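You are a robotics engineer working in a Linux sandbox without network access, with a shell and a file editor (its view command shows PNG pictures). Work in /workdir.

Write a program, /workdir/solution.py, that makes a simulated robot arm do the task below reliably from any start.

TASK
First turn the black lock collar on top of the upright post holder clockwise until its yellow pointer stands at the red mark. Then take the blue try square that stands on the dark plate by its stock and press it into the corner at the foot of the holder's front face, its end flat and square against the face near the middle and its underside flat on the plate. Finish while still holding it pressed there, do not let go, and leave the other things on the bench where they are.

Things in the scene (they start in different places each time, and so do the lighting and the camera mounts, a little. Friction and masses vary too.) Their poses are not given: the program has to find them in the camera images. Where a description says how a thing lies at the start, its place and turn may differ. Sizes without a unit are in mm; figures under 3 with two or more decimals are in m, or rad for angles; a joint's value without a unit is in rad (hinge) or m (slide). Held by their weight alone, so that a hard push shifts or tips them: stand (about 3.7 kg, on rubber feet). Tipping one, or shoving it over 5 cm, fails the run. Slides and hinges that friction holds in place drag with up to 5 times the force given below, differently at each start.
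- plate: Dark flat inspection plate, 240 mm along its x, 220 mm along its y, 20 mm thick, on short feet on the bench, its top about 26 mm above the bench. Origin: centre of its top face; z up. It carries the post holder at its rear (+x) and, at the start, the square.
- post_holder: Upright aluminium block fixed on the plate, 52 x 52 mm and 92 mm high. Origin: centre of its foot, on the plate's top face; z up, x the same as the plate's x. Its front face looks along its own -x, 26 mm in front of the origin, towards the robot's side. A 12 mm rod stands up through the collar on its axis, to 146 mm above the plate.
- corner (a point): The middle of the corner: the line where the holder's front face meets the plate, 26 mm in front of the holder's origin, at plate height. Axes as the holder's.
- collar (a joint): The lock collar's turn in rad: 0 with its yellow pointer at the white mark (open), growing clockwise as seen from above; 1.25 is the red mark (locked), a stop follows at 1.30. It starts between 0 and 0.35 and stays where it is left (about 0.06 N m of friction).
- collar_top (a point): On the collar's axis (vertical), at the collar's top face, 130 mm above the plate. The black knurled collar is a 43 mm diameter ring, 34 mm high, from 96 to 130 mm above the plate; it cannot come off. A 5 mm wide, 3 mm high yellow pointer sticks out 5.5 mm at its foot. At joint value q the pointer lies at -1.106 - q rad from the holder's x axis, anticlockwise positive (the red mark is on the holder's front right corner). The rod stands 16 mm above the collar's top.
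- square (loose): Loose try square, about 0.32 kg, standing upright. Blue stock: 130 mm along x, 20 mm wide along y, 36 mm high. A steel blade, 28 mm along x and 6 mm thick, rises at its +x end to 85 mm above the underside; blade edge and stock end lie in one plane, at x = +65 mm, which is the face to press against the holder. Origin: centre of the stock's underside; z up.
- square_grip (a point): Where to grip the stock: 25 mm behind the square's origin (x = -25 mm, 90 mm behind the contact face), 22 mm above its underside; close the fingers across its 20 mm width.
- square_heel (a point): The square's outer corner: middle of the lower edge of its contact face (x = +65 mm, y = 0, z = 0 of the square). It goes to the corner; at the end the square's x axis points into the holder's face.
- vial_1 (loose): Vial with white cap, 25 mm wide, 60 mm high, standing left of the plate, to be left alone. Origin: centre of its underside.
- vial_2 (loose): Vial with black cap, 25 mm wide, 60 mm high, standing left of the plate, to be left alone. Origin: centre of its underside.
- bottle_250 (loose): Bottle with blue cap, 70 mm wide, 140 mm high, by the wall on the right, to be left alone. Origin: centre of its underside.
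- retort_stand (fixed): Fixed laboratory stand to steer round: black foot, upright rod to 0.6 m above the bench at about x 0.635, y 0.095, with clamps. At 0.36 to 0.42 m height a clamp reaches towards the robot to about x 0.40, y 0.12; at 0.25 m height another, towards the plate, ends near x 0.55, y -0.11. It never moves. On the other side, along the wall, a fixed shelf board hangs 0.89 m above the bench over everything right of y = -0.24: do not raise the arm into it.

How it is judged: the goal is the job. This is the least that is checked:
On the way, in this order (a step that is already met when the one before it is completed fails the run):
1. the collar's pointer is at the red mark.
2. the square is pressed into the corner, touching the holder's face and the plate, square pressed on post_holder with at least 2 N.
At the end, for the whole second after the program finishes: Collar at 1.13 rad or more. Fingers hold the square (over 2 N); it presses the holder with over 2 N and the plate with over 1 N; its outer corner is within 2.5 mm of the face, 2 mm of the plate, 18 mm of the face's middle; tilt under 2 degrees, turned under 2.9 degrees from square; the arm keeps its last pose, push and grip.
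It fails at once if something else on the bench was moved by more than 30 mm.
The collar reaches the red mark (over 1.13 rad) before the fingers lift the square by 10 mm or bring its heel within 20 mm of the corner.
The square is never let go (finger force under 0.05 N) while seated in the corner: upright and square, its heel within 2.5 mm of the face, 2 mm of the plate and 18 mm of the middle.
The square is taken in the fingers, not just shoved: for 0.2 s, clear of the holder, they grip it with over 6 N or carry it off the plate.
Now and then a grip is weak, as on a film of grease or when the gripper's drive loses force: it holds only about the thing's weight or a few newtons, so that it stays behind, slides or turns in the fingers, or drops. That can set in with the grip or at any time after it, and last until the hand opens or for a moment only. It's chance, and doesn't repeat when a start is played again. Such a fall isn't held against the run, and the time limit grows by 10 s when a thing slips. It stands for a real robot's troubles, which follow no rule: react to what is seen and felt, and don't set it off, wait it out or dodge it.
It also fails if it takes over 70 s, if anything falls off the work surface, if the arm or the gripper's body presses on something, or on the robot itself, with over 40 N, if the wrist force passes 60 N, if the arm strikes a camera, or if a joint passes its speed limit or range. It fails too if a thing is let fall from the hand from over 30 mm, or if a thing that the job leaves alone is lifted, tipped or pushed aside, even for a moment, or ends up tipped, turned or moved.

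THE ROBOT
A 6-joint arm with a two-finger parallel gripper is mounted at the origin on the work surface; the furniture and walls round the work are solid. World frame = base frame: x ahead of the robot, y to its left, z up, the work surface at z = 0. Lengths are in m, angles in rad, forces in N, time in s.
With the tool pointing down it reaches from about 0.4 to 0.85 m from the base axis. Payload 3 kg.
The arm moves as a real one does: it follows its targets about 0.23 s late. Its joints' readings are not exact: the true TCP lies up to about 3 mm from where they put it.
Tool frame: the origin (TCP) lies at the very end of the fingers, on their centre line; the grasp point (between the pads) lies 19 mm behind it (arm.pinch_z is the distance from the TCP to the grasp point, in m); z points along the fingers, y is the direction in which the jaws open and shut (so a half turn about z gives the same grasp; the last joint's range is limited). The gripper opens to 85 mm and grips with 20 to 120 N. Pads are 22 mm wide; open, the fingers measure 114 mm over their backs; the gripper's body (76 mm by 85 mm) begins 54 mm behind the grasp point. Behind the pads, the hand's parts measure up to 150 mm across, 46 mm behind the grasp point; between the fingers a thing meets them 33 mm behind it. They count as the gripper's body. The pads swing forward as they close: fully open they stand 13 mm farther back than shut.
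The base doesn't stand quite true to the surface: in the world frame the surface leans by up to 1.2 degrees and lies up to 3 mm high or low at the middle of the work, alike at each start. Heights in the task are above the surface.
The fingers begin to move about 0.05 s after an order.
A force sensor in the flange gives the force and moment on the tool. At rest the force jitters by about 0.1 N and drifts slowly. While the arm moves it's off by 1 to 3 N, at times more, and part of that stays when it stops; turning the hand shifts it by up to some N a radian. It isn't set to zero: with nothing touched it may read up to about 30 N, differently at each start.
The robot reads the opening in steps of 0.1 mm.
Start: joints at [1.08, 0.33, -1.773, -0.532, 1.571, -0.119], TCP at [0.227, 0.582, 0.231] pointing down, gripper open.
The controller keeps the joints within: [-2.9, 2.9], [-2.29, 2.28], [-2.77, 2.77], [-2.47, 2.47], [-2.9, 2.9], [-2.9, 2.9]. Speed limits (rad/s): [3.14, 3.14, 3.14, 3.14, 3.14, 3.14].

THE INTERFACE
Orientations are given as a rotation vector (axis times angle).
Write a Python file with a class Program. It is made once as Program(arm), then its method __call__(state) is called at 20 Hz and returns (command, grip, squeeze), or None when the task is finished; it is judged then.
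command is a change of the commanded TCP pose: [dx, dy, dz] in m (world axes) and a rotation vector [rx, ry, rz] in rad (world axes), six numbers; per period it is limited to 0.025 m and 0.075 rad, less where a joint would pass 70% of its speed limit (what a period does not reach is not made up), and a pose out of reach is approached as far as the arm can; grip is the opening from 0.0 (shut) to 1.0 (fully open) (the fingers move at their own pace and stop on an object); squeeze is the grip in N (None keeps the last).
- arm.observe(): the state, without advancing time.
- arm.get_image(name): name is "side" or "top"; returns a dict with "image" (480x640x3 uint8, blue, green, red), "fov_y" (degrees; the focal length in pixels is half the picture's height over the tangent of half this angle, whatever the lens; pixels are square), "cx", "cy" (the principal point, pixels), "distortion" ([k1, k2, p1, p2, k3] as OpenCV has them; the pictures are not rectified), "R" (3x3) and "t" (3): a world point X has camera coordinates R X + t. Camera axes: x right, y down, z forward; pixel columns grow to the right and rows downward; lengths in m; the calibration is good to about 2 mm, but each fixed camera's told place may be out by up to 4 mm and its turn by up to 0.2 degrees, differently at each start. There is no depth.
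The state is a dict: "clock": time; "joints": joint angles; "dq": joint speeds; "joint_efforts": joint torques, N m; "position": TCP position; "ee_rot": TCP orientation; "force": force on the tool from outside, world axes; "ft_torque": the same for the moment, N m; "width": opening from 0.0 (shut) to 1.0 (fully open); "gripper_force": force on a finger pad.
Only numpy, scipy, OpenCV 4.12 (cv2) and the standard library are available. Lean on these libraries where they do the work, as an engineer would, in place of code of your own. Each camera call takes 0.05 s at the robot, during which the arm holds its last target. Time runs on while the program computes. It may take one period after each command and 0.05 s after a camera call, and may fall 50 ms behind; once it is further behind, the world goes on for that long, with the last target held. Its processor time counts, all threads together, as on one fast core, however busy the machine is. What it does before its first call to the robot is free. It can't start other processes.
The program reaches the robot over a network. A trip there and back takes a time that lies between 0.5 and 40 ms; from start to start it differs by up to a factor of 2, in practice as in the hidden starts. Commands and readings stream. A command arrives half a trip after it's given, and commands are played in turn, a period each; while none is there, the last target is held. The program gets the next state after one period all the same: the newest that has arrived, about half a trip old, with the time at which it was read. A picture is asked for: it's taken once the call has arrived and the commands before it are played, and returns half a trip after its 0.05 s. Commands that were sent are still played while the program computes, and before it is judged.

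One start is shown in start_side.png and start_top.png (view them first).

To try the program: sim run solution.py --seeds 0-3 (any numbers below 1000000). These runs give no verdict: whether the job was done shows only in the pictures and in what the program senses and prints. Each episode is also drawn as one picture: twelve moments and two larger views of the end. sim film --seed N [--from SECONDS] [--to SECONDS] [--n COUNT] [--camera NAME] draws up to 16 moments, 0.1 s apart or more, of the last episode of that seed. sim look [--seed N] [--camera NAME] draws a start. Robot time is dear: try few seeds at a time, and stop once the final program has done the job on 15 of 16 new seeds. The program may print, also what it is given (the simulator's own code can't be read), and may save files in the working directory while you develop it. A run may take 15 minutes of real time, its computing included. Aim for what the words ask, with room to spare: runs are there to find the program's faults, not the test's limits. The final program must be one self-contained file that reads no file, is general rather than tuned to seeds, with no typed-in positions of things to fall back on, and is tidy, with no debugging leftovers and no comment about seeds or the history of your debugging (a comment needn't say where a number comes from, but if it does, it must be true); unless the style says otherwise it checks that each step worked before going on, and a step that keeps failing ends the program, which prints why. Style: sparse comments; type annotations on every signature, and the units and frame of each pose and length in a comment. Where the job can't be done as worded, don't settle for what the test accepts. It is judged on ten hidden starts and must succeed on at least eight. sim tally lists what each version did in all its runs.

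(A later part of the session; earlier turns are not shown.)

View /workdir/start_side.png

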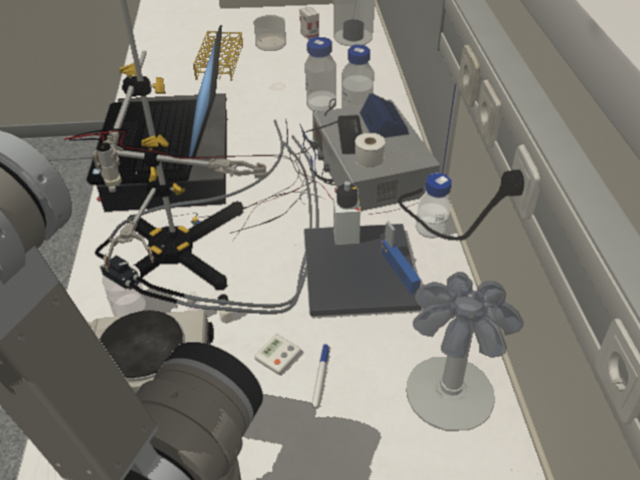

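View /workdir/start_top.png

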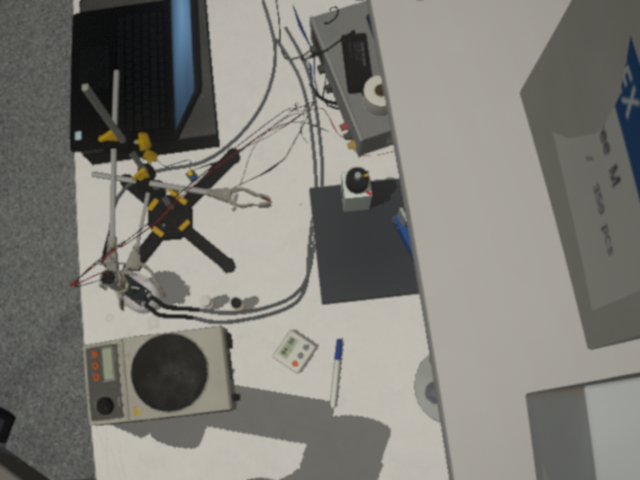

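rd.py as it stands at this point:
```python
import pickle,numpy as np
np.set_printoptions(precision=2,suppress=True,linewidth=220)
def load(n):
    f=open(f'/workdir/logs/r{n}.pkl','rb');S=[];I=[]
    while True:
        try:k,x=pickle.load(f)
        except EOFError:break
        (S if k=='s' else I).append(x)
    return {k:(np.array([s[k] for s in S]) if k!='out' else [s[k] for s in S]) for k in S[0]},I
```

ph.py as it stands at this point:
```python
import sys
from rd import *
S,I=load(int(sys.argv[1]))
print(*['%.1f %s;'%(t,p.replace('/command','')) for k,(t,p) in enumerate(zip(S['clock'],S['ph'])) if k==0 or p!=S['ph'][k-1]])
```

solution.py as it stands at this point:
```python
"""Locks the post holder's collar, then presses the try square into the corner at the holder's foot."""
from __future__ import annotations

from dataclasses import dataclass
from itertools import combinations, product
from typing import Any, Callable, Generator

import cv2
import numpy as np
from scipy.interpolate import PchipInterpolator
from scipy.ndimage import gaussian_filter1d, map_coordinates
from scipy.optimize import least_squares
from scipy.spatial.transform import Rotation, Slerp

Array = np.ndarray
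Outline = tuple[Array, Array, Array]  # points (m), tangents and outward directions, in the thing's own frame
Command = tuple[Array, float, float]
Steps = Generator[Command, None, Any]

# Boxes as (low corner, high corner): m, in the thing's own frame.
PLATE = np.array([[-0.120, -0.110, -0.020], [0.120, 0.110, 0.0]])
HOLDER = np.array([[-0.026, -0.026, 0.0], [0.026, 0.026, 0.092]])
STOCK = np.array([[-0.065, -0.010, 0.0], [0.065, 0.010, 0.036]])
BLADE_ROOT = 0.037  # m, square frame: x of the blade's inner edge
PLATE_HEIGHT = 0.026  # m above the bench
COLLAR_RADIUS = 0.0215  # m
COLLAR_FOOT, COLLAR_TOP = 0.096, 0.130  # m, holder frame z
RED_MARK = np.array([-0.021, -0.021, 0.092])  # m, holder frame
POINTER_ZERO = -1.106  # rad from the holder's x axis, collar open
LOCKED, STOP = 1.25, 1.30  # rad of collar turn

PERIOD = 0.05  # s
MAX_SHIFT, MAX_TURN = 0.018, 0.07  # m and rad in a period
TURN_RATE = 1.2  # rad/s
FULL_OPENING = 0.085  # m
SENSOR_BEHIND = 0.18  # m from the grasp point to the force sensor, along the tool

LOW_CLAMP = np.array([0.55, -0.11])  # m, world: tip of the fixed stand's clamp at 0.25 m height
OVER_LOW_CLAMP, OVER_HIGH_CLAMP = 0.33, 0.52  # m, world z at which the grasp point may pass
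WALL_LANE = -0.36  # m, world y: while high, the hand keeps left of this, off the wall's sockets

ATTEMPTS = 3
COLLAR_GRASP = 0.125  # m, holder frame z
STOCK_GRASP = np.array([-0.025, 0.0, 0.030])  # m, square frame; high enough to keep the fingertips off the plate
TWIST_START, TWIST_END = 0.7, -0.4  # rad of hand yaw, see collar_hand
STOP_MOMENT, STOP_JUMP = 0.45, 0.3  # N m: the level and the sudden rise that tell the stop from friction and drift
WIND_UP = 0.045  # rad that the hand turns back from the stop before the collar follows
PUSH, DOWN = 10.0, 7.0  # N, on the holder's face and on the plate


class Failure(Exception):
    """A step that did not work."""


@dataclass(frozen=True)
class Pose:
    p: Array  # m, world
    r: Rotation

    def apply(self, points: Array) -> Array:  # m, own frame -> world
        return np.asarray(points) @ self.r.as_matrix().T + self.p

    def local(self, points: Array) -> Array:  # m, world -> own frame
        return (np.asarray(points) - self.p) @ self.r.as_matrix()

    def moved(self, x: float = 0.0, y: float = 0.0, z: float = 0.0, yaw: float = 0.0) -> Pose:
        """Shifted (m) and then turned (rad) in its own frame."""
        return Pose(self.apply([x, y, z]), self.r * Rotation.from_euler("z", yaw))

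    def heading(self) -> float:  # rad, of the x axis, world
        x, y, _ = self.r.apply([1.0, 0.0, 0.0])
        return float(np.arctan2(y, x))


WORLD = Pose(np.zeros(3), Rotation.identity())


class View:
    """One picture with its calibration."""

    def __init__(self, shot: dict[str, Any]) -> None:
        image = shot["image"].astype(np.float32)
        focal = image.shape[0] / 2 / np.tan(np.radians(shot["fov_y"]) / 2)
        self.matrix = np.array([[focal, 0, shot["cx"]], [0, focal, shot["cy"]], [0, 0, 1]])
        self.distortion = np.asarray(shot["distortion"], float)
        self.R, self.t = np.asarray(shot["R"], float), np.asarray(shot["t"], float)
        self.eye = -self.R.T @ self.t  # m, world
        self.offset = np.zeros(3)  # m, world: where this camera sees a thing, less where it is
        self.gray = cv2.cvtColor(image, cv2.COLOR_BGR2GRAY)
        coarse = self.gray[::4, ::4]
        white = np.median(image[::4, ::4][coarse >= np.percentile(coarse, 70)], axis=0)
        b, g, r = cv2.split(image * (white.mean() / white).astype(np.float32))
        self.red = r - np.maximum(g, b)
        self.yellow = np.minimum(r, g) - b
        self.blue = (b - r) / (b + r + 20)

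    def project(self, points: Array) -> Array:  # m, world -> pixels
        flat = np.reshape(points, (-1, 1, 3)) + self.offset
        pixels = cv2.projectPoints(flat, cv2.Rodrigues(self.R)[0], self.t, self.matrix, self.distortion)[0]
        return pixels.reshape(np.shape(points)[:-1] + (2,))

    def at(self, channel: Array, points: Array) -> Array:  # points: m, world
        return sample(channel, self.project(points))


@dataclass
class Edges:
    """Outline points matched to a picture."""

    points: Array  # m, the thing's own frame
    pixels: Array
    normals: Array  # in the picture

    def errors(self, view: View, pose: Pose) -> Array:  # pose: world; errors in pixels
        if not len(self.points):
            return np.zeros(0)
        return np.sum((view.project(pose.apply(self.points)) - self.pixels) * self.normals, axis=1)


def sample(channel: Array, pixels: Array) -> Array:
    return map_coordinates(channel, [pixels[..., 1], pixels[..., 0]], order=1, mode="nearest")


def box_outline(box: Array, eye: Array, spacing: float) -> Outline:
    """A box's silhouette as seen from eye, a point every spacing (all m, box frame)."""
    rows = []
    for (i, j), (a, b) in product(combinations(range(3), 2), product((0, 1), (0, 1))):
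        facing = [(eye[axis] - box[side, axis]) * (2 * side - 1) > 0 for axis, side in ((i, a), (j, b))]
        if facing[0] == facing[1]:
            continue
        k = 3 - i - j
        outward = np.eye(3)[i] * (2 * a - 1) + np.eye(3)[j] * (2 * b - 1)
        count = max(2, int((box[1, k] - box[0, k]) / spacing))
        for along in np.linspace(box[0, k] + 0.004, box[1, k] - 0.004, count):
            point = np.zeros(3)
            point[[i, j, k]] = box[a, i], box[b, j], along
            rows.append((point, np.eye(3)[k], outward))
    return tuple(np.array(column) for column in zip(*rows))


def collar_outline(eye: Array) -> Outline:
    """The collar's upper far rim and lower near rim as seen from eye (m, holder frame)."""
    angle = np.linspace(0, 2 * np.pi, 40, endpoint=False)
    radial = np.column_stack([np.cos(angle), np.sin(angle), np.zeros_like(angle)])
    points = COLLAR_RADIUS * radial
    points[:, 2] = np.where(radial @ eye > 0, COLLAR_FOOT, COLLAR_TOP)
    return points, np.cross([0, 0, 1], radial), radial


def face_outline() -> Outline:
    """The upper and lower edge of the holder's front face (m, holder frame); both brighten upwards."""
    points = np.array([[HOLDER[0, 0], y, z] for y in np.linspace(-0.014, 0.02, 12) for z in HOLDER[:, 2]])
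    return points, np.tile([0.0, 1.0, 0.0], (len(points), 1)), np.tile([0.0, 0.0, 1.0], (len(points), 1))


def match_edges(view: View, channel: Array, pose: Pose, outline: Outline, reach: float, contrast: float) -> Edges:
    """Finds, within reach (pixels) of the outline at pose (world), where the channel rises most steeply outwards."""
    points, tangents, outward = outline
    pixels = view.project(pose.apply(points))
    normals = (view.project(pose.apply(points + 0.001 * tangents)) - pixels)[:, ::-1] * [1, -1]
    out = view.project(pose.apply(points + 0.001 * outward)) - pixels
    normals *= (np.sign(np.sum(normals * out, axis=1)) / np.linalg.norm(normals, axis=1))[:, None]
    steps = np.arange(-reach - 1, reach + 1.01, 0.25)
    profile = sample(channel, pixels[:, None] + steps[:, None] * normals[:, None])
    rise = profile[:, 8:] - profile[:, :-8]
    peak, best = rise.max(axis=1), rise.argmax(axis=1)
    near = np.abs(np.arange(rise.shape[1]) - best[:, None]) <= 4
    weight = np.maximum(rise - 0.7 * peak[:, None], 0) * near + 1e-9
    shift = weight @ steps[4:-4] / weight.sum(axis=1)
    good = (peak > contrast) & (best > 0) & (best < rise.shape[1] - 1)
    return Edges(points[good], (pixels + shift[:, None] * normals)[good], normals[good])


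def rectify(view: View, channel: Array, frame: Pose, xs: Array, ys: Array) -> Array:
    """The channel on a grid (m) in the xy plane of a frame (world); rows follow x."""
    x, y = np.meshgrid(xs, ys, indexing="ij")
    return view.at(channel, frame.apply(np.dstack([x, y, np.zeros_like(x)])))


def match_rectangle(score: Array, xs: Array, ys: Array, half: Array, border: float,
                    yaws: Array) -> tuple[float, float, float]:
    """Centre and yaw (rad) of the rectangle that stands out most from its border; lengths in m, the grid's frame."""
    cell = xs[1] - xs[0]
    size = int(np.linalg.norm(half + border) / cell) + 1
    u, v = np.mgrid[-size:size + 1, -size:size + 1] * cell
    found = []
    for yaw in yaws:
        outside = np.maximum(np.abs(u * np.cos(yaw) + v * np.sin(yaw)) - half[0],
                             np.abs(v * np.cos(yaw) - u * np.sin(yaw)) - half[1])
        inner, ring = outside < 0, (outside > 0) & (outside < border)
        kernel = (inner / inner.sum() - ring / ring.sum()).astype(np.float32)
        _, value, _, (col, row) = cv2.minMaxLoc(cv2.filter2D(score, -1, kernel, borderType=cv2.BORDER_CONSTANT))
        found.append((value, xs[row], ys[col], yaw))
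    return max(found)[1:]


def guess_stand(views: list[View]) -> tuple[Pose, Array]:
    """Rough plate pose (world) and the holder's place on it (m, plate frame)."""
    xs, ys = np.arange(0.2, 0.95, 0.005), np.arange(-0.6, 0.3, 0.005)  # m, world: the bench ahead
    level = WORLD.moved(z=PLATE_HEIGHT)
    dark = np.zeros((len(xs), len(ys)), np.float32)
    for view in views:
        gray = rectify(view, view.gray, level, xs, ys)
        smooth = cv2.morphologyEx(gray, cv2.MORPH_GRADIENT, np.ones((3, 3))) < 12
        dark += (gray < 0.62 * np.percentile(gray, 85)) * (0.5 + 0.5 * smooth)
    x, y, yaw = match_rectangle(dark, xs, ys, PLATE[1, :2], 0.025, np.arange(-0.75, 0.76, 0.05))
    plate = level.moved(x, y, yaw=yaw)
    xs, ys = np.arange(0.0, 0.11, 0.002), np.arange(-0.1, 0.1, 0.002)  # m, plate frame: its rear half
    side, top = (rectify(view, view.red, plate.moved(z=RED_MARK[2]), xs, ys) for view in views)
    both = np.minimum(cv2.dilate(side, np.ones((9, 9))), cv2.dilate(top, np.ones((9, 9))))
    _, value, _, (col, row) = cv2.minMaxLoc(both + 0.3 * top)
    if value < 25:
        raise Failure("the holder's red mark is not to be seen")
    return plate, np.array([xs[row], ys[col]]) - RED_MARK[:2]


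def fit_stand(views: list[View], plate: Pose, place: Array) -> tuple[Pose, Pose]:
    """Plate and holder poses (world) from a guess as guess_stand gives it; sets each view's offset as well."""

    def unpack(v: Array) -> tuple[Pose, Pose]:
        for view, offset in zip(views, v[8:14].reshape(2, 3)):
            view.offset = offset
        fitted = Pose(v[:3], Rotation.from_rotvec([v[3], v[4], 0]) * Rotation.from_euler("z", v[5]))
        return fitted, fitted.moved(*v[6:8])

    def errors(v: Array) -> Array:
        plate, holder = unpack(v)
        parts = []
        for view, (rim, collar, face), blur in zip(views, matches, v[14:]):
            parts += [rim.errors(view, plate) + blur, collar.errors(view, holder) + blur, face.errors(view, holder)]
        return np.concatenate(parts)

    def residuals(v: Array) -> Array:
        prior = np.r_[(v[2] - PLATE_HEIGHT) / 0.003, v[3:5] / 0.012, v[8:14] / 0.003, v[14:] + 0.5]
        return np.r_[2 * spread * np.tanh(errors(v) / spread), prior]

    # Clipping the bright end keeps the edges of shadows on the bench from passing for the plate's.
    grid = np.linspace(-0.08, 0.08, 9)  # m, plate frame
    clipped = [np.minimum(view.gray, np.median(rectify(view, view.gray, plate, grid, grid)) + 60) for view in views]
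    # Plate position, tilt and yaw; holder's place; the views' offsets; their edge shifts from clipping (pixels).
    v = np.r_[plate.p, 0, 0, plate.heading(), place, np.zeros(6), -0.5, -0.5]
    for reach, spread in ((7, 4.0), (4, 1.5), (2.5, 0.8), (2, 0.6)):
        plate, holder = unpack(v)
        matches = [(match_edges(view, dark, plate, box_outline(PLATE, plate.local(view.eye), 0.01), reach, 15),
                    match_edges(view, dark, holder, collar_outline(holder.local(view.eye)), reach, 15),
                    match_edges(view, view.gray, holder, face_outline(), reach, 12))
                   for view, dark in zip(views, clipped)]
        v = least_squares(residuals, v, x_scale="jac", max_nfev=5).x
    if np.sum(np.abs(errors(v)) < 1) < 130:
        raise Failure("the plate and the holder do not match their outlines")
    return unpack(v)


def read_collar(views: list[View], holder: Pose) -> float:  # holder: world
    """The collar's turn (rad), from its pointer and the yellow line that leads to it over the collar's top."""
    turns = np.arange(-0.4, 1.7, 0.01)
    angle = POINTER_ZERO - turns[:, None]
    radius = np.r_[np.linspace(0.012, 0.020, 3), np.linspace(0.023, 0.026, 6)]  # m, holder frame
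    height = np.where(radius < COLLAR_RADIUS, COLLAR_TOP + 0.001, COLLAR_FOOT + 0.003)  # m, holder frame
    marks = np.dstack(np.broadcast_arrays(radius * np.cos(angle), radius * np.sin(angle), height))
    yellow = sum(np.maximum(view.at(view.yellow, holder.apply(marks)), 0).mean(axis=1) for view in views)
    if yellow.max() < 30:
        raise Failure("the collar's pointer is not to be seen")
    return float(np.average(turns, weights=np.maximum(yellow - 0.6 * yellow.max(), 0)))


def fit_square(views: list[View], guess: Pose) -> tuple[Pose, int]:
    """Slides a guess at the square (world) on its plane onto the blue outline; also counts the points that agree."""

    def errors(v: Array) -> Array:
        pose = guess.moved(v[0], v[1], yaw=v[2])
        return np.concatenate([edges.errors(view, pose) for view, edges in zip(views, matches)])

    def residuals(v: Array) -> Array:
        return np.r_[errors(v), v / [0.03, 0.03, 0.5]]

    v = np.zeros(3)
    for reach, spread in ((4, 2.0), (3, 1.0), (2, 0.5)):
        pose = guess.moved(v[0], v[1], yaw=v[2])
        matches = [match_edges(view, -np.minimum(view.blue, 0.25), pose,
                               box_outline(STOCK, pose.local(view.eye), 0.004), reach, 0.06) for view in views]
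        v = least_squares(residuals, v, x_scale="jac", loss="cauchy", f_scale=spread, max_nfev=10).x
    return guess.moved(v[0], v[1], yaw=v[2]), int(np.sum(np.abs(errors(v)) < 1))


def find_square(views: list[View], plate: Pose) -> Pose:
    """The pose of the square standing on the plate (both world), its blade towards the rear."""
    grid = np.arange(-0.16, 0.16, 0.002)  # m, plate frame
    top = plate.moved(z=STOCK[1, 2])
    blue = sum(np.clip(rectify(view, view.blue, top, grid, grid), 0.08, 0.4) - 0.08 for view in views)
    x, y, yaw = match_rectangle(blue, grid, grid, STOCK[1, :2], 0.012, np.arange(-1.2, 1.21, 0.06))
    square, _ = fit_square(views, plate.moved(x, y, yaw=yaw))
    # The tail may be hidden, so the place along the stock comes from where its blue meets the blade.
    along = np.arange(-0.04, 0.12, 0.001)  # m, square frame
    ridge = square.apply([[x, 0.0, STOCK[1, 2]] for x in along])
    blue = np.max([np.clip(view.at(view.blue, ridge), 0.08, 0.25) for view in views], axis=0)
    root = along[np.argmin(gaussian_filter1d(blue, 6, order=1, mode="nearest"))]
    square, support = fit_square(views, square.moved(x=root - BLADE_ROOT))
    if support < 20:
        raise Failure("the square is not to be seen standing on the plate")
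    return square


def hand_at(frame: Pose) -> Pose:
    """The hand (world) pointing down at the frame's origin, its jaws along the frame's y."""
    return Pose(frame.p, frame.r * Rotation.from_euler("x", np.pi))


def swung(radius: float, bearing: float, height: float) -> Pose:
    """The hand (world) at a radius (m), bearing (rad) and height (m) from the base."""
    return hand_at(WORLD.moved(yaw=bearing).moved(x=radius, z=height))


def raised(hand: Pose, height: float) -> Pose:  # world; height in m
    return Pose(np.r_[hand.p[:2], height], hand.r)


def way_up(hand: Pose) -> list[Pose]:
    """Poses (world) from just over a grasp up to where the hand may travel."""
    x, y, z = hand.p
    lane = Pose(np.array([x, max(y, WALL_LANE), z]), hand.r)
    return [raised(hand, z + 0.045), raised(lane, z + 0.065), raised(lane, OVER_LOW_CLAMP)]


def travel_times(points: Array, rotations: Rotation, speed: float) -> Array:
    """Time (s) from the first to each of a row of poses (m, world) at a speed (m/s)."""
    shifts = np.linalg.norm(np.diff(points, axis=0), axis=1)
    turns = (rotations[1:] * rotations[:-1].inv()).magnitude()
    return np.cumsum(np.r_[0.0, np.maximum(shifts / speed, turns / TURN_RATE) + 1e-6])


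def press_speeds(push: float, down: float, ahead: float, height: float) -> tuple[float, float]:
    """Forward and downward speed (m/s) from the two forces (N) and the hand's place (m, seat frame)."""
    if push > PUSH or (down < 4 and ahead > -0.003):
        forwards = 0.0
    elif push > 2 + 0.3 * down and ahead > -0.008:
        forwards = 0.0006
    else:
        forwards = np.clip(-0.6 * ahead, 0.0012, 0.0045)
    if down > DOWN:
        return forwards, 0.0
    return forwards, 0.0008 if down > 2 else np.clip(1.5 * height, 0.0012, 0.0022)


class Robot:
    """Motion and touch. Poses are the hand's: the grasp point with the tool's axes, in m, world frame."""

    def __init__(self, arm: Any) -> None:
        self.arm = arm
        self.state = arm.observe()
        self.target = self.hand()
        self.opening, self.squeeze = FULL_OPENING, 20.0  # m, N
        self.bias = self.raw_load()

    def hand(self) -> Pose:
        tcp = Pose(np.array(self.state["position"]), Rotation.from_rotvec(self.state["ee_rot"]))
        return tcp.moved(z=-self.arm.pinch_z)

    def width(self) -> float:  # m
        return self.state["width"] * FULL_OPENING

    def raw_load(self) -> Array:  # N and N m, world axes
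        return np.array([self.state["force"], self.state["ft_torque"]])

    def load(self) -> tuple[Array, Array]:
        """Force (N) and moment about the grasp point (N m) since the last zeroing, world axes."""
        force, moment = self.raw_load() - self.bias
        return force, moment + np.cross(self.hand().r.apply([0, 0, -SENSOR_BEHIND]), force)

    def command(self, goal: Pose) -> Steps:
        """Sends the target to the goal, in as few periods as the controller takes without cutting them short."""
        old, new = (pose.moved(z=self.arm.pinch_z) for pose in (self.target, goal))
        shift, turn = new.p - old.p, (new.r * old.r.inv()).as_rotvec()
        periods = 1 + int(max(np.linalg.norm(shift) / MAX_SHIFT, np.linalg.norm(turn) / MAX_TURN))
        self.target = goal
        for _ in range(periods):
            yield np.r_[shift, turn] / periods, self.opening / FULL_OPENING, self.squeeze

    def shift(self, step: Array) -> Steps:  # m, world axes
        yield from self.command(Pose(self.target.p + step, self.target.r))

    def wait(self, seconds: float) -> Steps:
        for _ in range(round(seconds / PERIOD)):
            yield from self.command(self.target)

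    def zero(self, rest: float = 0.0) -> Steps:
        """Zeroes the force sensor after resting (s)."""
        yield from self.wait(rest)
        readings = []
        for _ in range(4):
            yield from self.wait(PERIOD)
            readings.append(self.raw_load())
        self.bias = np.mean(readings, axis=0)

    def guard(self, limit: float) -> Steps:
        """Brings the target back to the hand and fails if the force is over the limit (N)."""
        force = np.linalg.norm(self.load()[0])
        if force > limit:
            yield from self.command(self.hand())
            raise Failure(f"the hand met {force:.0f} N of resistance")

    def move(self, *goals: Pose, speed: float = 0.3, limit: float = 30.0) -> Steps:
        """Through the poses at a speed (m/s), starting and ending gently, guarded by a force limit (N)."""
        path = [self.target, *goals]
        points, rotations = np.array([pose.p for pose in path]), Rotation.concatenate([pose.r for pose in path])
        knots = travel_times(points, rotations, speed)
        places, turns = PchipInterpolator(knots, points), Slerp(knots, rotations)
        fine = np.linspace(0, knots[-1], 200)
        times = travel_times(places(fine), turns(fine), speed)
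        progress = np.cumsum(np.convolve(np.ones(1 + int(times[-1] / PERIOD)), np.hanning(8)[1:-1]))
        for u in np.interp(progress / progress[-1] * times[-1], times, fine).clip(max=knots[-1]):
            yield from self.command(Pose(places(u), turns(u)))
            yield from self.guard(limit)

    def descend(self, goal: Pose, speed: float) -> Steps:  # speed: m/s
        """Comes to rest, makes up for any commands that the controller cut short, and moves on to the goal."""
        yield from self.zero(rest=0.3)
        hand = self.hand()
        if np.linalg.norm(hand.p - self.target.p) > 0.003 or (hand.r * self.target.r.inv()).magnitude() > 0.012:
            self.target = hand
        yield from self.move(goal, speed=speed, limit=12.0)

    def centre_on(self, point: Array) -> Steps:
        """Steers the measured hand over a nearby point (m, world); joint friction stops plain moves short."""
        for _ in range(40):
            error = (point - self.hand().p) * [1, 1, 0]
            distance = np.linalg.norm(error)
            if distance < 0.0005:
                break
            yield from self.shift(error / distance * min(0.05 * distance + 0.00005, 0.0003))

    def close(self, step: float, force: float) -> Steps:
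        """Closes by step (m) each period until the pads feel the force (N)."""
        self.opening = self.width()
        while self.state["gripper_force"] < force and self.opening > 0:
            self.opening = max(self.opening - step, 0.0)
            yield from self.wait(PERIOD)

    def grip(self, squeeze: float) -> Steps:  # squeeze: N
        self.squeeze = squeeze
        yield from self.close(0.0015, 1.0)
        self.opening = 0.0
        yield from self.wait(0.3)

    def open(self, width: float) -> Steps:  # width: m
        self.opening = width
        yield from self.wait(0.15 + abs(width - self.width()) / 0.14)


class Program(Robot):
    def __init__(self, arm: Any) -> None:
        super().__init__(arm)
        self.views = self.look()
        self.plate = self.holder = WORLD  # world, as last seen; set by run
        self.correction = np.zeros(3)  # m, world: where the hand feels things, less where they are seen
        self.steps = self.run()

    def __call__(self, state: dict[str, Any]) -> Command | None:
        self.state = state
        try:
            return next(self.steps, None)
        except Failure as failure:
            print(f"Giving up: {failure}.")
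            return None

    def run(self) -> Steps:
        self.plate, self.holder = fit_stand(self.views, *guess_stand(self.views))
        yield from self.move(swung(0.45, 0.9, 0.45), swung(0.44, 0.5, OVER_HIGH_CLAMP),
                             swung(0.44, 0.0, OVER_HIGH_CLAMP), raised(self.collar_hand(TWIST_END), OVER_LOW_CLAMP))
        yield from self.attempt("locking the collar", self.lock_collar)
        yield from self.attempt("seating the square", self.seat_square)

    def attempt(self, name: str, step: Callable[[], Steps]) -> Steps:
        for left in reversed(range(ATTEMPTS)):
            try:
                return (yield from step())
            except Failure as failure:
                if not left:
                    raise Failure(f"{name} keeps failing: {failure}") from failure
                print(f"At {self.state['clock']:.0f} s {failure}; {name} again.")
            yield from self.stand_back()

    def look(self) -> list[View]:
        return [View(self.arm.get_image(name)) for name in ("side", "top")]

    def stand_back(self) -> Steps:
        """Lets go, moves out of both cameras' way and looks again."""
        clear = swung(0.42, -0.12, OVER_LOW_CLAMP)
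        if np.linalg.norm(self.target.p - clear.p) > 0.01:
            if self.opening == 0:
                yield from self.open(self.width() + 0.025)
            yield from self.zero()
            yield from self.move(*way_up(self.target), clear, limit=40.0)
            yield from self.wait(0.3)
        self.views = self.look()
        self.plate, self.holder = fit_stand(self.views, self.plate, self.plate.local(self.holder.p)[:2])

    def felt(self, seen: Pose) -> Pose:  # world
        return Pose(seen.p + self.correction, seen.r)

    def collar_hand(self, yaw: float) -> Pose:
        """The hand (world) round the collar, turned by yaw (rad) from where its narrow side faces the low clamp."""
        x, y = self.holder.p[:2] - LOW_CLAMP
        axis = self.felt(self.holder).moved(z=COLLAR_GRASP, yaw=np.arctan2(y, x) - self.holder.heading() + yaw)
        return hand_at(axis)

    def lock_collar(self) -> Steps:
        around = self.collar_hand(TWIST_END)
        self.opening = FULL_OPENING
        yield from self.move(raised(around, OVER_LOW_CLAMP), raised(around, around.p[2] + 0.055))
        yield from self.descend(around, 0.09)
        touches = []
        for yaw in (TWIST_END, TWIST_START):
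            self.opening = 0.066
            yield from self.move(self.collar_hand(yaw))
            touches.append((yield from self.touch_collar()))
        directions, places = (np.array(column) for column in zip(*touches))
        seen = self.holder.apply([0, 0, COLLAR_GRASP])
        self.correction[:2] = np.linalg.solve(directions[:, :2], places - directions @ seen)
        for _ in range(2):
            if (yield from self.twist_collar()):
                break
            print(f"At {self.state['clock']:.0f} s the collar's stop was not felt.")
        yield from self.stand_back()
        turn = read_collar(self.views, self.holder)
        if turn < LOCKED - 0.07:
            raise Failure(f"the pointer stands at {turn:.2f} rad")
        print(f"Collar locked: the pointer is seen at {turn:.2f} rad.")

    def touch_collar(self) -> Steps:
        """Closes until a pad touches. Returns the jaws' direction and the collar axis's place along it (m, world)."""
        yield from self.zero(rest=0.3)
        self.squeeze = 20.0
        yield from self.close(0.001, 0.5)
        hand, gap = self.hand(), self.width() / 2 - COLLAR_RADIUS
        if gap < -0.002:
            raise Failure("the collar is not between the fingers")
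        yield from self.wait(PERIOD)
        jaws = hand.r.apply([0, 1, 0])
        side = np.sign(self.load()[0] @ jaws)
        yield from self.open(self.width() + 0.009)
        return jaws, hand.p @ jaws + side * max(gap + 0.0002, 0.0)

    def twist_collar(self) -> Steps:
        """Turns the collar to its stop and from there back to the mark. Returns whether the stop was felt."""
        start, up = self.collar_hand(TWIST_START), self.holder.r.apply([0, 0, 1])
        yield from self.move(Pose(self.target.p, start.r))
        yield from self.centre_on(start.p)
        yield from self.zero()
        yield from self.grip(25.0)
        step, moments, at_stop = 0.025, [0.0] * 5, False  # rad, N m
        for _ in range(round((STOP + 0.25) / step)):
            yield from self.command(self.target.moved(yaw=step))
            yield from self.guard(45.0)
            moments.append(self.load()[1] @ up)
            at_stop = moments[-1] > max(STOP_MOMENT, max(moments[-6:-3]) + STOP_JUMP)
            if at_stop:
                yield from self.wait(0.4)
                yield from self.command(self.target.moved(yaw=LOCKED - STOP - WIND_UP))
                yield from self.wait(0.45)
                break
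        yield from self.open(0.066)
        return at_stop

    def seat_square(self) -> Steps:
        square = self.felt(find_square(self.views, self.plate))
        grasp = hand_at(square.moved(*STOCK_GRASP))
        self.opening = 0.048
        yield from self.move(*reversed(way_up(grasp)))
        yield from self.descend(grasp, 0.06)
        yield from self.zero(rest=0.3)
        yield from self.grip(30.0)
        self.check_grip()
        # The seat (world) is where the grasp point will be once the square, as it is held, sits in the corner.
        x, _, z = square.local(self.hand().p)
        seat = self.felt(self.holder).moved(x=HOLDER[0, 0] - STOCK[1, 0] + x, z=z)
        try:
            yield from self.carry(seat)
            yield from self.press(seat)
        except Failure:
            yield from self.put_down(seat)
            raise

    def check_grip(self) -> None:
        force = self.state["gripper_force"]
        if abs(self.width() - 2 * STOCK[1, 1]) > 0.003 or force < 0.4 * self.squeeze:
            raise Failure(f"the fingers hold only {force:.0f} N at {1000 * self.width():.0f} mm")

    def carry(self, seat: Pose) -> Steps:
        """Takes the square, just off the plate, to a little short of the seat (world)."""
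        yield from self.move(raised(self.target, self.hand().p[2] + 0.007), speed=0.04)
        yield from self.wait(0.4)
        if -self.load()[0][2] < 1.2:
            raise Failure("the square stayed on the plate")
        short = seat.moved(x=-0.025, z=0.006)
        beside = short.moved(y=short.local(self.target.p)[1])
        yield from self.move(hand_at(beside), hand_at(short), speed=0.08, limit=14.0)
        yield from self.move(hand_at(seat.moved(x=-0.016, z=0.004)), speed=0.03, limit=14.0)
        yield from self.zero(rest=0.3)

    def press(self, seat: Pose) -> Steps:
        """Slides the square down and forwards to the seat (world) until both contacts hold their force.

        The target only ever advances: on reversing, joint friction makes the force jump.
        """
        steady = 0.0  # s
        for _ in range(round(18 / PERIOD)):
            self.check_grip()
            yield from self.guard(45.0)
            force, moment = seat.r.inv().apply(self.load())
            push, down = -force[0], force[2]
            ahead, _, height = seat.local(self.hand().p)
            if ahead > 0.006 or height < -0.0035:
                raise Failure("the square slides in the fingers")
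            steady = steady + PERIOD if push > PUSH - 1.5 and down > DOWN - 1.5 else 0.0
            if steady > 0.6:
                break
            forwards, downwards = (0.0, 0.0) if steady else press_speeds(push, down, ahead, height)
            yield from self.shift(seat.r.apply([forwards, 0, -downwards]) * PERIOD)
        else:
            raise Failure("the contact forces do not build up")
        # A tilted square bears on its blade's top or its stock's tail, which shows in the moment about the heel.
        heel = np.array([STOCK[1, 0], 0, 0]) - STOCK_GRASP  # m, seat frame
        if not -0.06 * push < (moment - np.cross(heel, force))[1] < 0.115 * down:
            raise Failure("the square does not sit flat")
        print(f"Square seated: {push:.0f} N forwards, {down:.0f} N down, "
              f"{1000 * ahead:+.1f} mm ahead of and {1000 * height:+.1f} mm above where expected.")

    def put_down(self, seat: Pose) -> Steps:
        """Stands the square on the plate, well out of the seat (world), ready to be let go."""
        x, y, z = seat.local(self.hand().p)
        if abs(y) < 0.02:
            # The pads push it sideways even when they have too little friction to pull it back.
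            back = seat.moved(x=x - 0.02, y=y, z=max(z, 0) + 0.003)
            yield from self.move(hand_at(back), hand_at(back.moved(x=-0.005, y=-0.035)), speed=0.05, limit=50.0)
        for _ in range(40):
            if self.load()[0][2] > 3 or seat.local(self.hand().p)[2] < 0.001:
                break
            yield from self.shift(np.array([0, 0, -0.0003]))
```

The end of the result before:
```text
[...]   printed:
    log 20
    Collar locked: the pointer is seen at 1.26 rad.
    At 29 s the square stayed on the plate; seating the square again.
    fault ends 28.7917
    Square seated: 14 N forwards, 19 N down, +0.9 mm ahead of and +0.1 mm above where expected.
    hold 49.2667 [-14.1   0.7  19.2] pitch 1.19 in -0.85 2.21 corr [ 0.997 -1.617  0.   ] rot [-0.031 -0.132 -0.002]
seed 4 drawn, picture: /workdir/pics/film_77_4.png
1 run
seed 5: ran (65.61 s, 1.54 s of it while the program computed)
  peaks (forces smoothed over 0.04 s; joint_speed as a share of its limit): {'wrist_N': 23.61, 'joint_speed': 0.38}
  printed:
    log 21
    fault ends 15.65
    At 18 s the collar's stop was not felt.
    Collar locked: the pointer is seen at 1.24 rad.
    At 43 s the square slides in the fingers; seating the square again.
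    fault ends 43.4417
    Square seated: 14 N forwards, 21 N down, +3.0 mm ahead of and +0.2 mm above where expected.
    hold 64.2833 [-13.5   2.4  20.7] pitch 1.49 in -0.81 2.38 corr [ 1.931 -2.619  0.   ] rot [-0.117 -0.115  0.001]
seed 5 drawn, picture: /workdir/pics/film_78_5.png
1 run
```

```bash
cd /workdir; python3 - <<'E'
from rd import *
import cv2, solution as s
T=[]
for n in (21,16):
    S,I=load(n);V=[s.View(d) for _,_,d in I[-2:]];V0=[s.View(d) for _,_,d in I[:2]]
    p0,h0=s.fit_stand(V0,*s.guess_stand(V0));pl,h=s.fit_stand(V,p0,p0.local(h0.p)[:2]);sq=s.find_square(V,pl)
    print('heel in holder frame',h.local(sq.apply([.065,0,0]))*1e3,'stand moved',(h.p-h0.p)*1e3)
    T+= [cv2.resize(d['image'][150:340,250:450],None,fx=2.2,fy=2.2) for _,_,d in I[-2:]]
cv2.imwrite('z.png',np.hstack(T))
E
sim run solution.py --seeds 2000-2003
```

View /workdir/z.png

```text
heel in holder frame [-63.66 -33.37   0.  ] stand moved [-0.11 -0.06 -0.11]
heel in holder frame [-46.67 -32.12   0.  ] stand moved [-0.7   0.22  0.84]
seed 2000: ran (81.78 s, 2.09 s of it while the program computed)
  peaks (forces smoothed over 0.04 s; joint_speed as a share of its limit): {'wrist_N': 27.6, 'joint_speed': 0.37}
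  printed:
    Collar locked: the pointer is seen at 1.25 rad.
    At 38 s the square slides in the fingers; seating the square again.
    At 62 s the square slides in the fingers; seating the square again.
    Square seated: 14 N forwards, 19 N down, +1.3 mm ahead of and +0.2 mm above where expected.
seed 2001: stopped at 27.05 s: the arm or the gripper's body pressed on something with over 40 N (arm forearm on pipette_stand_c9) (27.05 s, 1.33 s of it while the program computed)
  peaks (forces smoothed over 0.04 s; joint_speed as a share of its limit): {'wrist_N': 22.32, 'joint_speed': 0.43}
  printed:
    Collar locked: the pointer is seen at 1.27 rad.
seed 2002: ran (38.59 s, 1.67 s of it while the program computed)
  peaks (forces smoothed over 0.04 s; joint_speed as a share of its limit): {'wrist_N': 25.67, 'joint_speed': 0.37}
  printed:
    Collar locked: the pointer is seen at 1.25 rad.
    Square seated: 13 N forwards, 21 N down, +0.1 mm ahead of and +0.8 mm above where expected.
seed 2003: ran (38.53 s, 1.4 s of it while the program computed)
  peaks (forces smoothed over 0.04 s; joint_speed as a share of its limit): {'wrist_N': 23.56, 'joint_speed': 0.37}
  printed:
    Collar locked: the pointer is seen at 1.28 rad.
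    Square seated: 12 N forwards, 20 N down, +0.7 mm ahead of and +0.2 mm above where expected.
seed 2000 drawn, picture: /workdir/pics/film_82_2000.png
seed 2001 drawn, picture: /workdir/pics/film_82_2001.png
seed 2002 drawn, picture: /workdir/pics/film_82_2002.png
seed 2003 drawn, picture: /workdir/pics/film_82_2003.png
4 run
```

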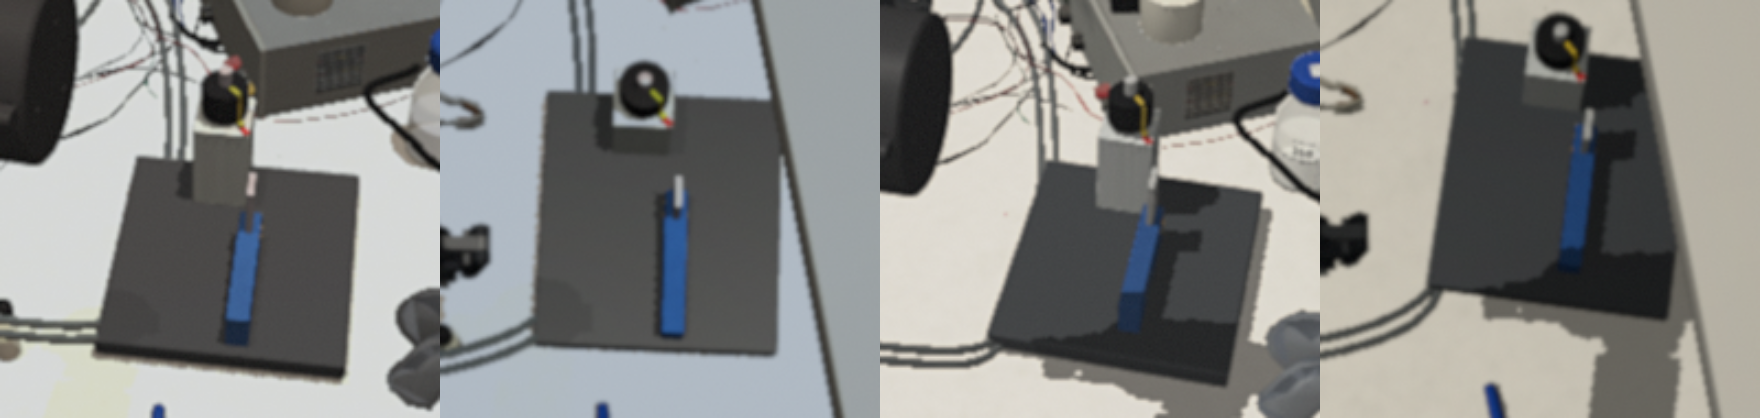

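View /workdir/pics/film_82_2001.png

```bash
cd /workdir; cat solution.py log_tail.py > dev.py; sim run dev.py --seeds 2001-2001; python3 - <<'E'
from rd import *
import solution as s
from scipy.spatial.transform import Rotation as R
np.set_printoptions(precision=3)
def fk(q):
    h,l1,l2,l3,l4,off=.28,.36,.31,.23,.23,.074
    a1=q[1];a2=q[1]-q[2];a3=a2+q[3]
    u=lambda a:np.array([np.sin(a),0,np.cos(a)])
    e=np.array([0,0,h])+l1*u(a1);w=e+l2*u(a2)
    return R.from_euler('z',q[0]).apply([w,w+[0,-.07,0]])
S,I=load(22)
for k in range(-20,0,2): print(S['clock'][k],S['position'][k],fk(S['joints'][k]).ravel(),S['joint_efforts'][k].round(0))
V0=[s.View(d) for _,_,d in I[:2]];p0,h0=s.fit_stand(V0,*s.guess_stand(V0));print(p0.p,s.find_square(V0,p0).apply(s.STOCK_GRASP))
for n in (15,19):
    S,I=load(n);k=[i for i,p in enumerate(S['ph']) if 'seat_square/grip' in p][0];print(n,S['position'][k],fk(S['joints'][k]).ravel())
E
```

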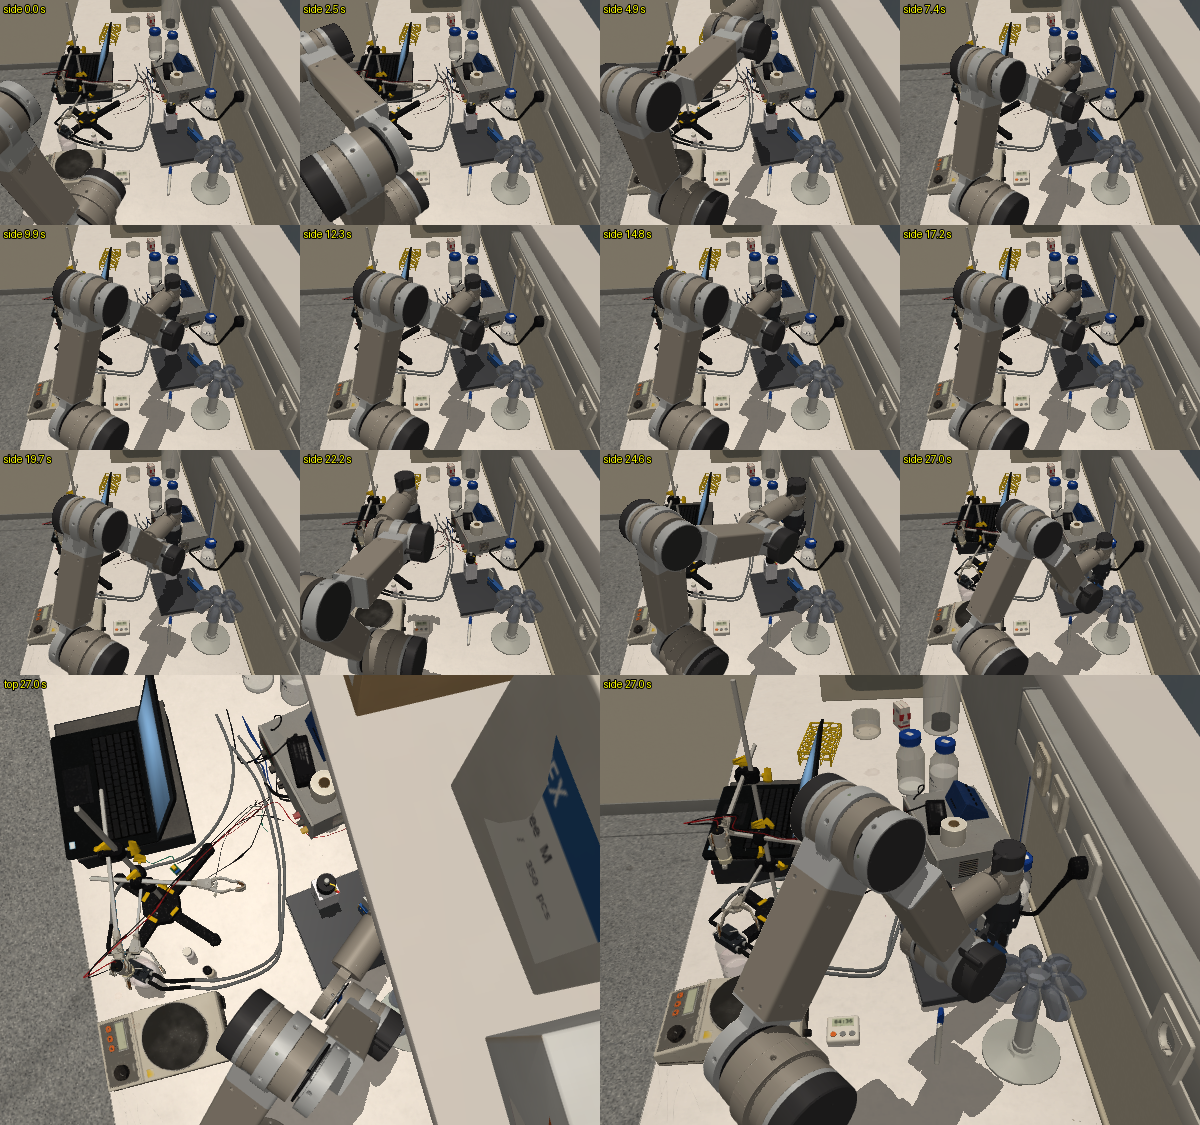

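```text
seed 2001: stopped at 26.37 s: the arm or the gripper's body pressed on something with over 40 N (arm forearm on pipette_stand_c9) (26.37 s, 0.67 s of it while the program computed)
  peaks (forces smoothed over 0.04 s; joint_speed as a share of its limit): {'wrist_N': 21.41, 'joint_speed': 0.43}
  printed:
    log 22
    Collar locked: the pointer is seen at 1.27 rad.
seed 2001 drawn, picture: /workdir/pics/film_83_2001.png
1 run
25.4 [ 0.441 -0.403  0.079] [ 0.231 -0.274  0.315  0.178 -0.319  0.315] [-16.  -9.  29. -14.   2.  -1.]
25.5 [ 0.442 -0.403  0.076] [ 0.231 -0.275  0.311  0.178 -0.32   0.311] [-16.  -9.  25. -14.   2.  -1.]
25.6 [ 0.442 -0.404  0.072] [ 0.232 -0.275  0.307  0.178 -0.32   0.307] [-16. -10.  19. -14.   2.  -1.]
25.7 [ 0.442 -0.404  0.067] [ 0.232 -0.275  0.302  0.178 -0.32   0.302] [-16. -10.  11. -14.   2.  -1.]
25.8 [ 0.443 -0.404  0.061] [ 0.232 -0.275  0.296  0.178 -0.32   0.296] [-16. -11.   4. -14.   2.  -1.]
25.9 [ 0.443 -0.405  0.056] [ 0.232 -0.275  0.291  0.179 -0.321  0.291] [-16. -11.  -4. -14.   2.  -1.]
26.0 [ 0.442 -0.404  0.05 ] [ 0.232 -0.275  0.285  0.178 -0.32   0.285] [-16. -12.  -1. -14.   2.  -1.]
26.1 [ 0.442 -0.404  0.044] [ 0.232 -0.275  0.28   0.178 -0.32   0.28 ] [-16. -13.  -1. -14.   2.  -1.]
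26.2 [ 0.442 -0.403  0.04 ] [ 0.232 -0.275  0.276  0.178 -0.32   0.276] [-16. -14.  -1. -13.   2.  -1.]
26.3 [ 0.442 -0.403  0.038] [ 0.231 -0.275  0.274  0.178 -0.32   0.274] [-16.  -5.  -0. -13.   2.  -1.]
[ 0.46  -0.321  0.026] [ 0.444 -0.4    0.055]
15 [ 0.425 -0.401  0.036] [ 0.218 -0.268  0.272  0.164 -0.312  0.272]
19 [ 0.423 -0.421  0.04 ] [ 0.219 -0.283  0.276  0.164 -0.326  0.276]
```

```bash
cd /workdir; cat > clr.py <<'E'
import numpy as np
from scipy.spatial import cKDTree
from scipy.spatial.transform import Rotation as R
np.set_printoptions(precision=3,suppress=True)
P=[]
for r,z in zip(np.linspace(0,.09,19),np.interp(np.linspace(0,.09,19),[0,.065,.085,.09],[.235,.232,.215,.2])):
    a=np.linspace(0,6.283,120);P.append(np.c_[.2+r*np.cos(a),-.41+r*np.sin(a),z+0*a])
P=np.vstack(P)
def clear(g,yaw,lean):
    z=R.from_euler('z',yaw).apply([-np.sin(lean),0,-np.cos(lean)])
    j5=g-z*(.234-.0187);rho=np.hypot(*j5[:2]);q1=np.arctan2(j5[1],j5[0])-np.arcsin(.074/rho)
    Q=R.from_euler('z',-q1);zl=Q.apply(z);j=Q.apply(j5)
    d=np.array([-zl[2],0,zl[0]]);d/=np.linalg.norm(d);w=j-.23*d;w[1]=0
    L=Q.apply(P)-w
    rad=np.hypot(L[:,0],L[:,2])-.052;ax=np.maximum(-.072-L[:,1],L[:,1]-.09)
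    return (np.hypot(np.maximum(rad,0),np.maximum(ax,0))+np.minimum(np.maximum(rad,ax),0)).min()
for g in([.442,-.403,.0567],[.425,-.401,.055],[.423,-.421,.059]):print(clear(np.array(g),0,0))
rng=np.random.default_rng(0);O=[]
for _ in range(1500):
    p=rng.uniform([.46,-.335],[.56,-.25]);py=np.radians(rng.uniform(-20,8));sy=np.radians(rng.uniform(-14,27));sp=rng.uniform([-.05,-.083],[0,-.06])
    g=np.r_[p,.055]+R.from_euler('z',py).apply(np.r_[sp,0])+R.from_euler('z',py+sy).apply([-.025,0,0])
    O.append([g[0],g[1]]+[clear(g,py+sy,l) for l in(0,.1,.2,.25)])
O=np.array(O)
for lo in np.arange(-.44,-.3,.02):
    m=(O[:,1]>lo)&(O[:,1]<=lo+.02);print(round(lo,2),m.sum(),O[m,2:].min(0)*1e3)
E
python3 clr.py
```

```text
-0.0017006339188781333
0.0020233468500892235
-0.0027792558766315256
-0.44 4 [-10.192  -6.304  -3.364  -0.819]
-0.42 107 [-8.198 -1.649  3.841  6.213]
-0.4 323 [-3.178  5.535  9.386 11.486]
-0.38 343 [ 3.56  14.204 22.684 25.676]
-0.36 346 [12.13  22.147 31.522 35.547]
-0.34 273 [22.524 32.275 41.338 45.157]
-0.32 98 [33.732 41.216 49.715 54.224]
-0.3 6 [46.004 51.396 58.389 62.484]
```

```bash
cd /workdir; python3 - <<'E'
s=open('solution.py').read()
def rep(a,b):
    global s
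    assert s.count(a)==1,a
    s=s.replace(a,b)
rep('''def hand_at(frame: Pose) -> Pose:
    """The hand (world) pointing down at the frame's origin, its jaws along the frame's y."""
    return Pose(frame.p, frame.r * Rotation.from_euler("x", np.pi))''','''def hand_at(frame: Pose, lean: float = 0.0) -> Pose:
    """The hand (world) pointing down at the frame's origin, jaws along its y, leaning towards its x by lean (rad)."""
    return Pose(frame.p, frame.r * Rotation.from_euler("xy", [np.pi, lean]))''')
rep('''off the wall's sockets
''','''off the wall's sockets
PIPETTE_ZONE = (-0.39, -0.34)  # m, world y: a grasp right of here brings the wrist down on the pipette stand
''')
rep('''        grasp = hand_at(square.moved(*STOCK_GRASP))
''','''        # Near the pipette stand, leaning forwards and gripping higher lift the wrist over it.
        nearness = float(np.interp(square.apply(STOCK_GRASP)[1], PIPETTE_ZONE, [1.0, 0.0]))
        lean, rise = 0.25 * nearness, 0.004 * nearness  # rad; m, square frame z
        grasp = hand_at(square.moved(*STOCK_GRASP).moved(z=rise), lean)
''')
rep("self.carry(seat)","self.carry(seat, lean)")
rep('''    def carry(self, seat: Pose) -> Steps:
        """Takes the square, just off the plate, to a little short of the seat (world)."""''','''    def carry(self, seat: Pose, lean: float) -> Steps:
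        """Takes the square, just off the plate, to a little short of the seat (world), keeping the lean (rad)."""''')
rep('''        yield from self.move(hand_at(beside), hand_at(short), speed=0.08, limit=14.0)
        yield from self.move(hand_at(seat.moved(x=-0.016, z=0.004)), speed=0.03, limit=14.0)
''','''        way = (beside, short, seat.moved(x=-0.013, z=0.0035))
        yield from self.move(*(hand_at(frame, lean) for frame in way), speed=0.09, limit=14.0)
''')
rep('''            yield from self.move(hand_at(back), hand_at(back.moved(x=-0.005, y=-0.035)), speed=0.05, limit=50.0)
''','''            way = (back, back.moved(x=-0.005, y=-0.035))
            yield from self.move(*(Pose(frame.p, self.target.r) for frame in way), speed=0.07, limit=50.0)
''')
rep("np.clip(-0.6 * ahead, 0.0012, 0.0045)","np.clip(-0.65 * ahead, 0.0014, 0.0045)")
rep("height < -0.0035","height < -0.003")
rep("self.close(0.001, 0.5)","self.close(0.0012, 0.5)")
open('solution.py','w').write(s)
E
awk 'length>120' solution.py; cat solution.py log_tail.py > dev.py; sim run dev.py --seeds 2001-2001; sim run dev.py --seeds 111-111; python3 ph.py 23 | sed 's/attempt\///g; s/lock_collar\///g; s/seat_square\///g'
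```

```text
seed 2001: ran (60.81 s, 1.6 s of it while the program computed)
  peaks (forces smoothed over 0.04 s; joint_speed as a share of its limit): {'wrist_N': 28.34, 'joint_speed': 0.39}
  printed:
    log 23
    Collar locked: the pointer is seen at 1.27 rad.
    At 42 s the square slides in the fingers; seating the square again.
    Square seated: 12 N forwards, 19 N down, -0.0 mm ahead of and -0.2 mm above where expected.
    hold 59.4833 [-12.1   5.3  19.7] pitch 1.43 in -0.73 2.27 corr [-2.276 -3.614  0.   ] rot [-0.045  2.477 -0.05 ]
seed 2001 drawn, picture: /workdir/pics/film_84_2001.png
1 run
seed 111: ran (37.26 s, 0.98 s of it while the program computed)
  peaks (forces smoothed over 0.04 s; joint_speed as a share of its limit): {'wrist_N': 25.58, 'joint_speed': 0.37}
  printed:
    log 24
    Collar locked: the pointer is seen at 1.28 rad.
    Square seated: 12 N forwards, 21 N down, -1.6 mm ahead of and +0.0 mm above where expected.
    hold 35.9417 [-12.1   5.6  20.6] pitch 1.57 in -0.73 2.37 corr [-1.978  1.103  0.   ] rot [-0.076 14.246 -0.023]
seed 111 drawn, picture: /workdir/pics/film_85_111.png
1 run
0.1 move; 5.0 move; 5.7 descend/zero/wait; 6.2 descend/move; 7.1 move; 7.4 touch_collar/zero/wait; 7.9 touch_collar/close/wait; 8.9 touch_collar/wait; 8.9 touch_collar/open/wait; 9.2 move; 10.3 touch_collar/zero/wait; 10.8 touch_collar/close/wait; 11.6 touch_collar/wait; 11.6 touch_collar/open/wait; 11.8 twist_collar/move; 12.1 twist_collar/centre_on/shift; 13.4 twist_collar/zero/wait; 13.6 twist_collar/grip/close/wait; 14.2 twist_collar/grip/wait; 14.5 twist_collar; 17.2 twist_collar/wait; 17.6 twist_collar; 17.8 twist_collar/wait; 18.2 twist_collar/open/wait; 18.5 stand_back/zero/wait; 18.7 stand_back/move; 21.3 stand_back/wait; 21.6 move; 24.5 descend/zero/wait; 25.0 descend/move; 26.0 zero/wait; 26.5 grip/close/wait; 27.4 grip/wait; 27.7 carry/move; 28.1 carry/wait; 28.5 carry/move; 30.5 carry/zero/wait; 31.0 press/shift; 39.8 put_down/move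; 40.9 put_down/shift; 41.5 stand_back/open/wait; 41.9 stand_back/zero/wait; 42.1 stand_back/move; 44.3 stand_back/wait; 44.6 move; 47.4 descend/zero/wait; 47.9 descend/move; 48.9 zero/wait; 49.4 grip/close/wait; 50.4 grip/wait; 50.7 carry/move; 51.2 carry/wait; 51.6 carry/move; 52.6 carry/zero/wait; 53.1 press/shift; 58.4 ;
```

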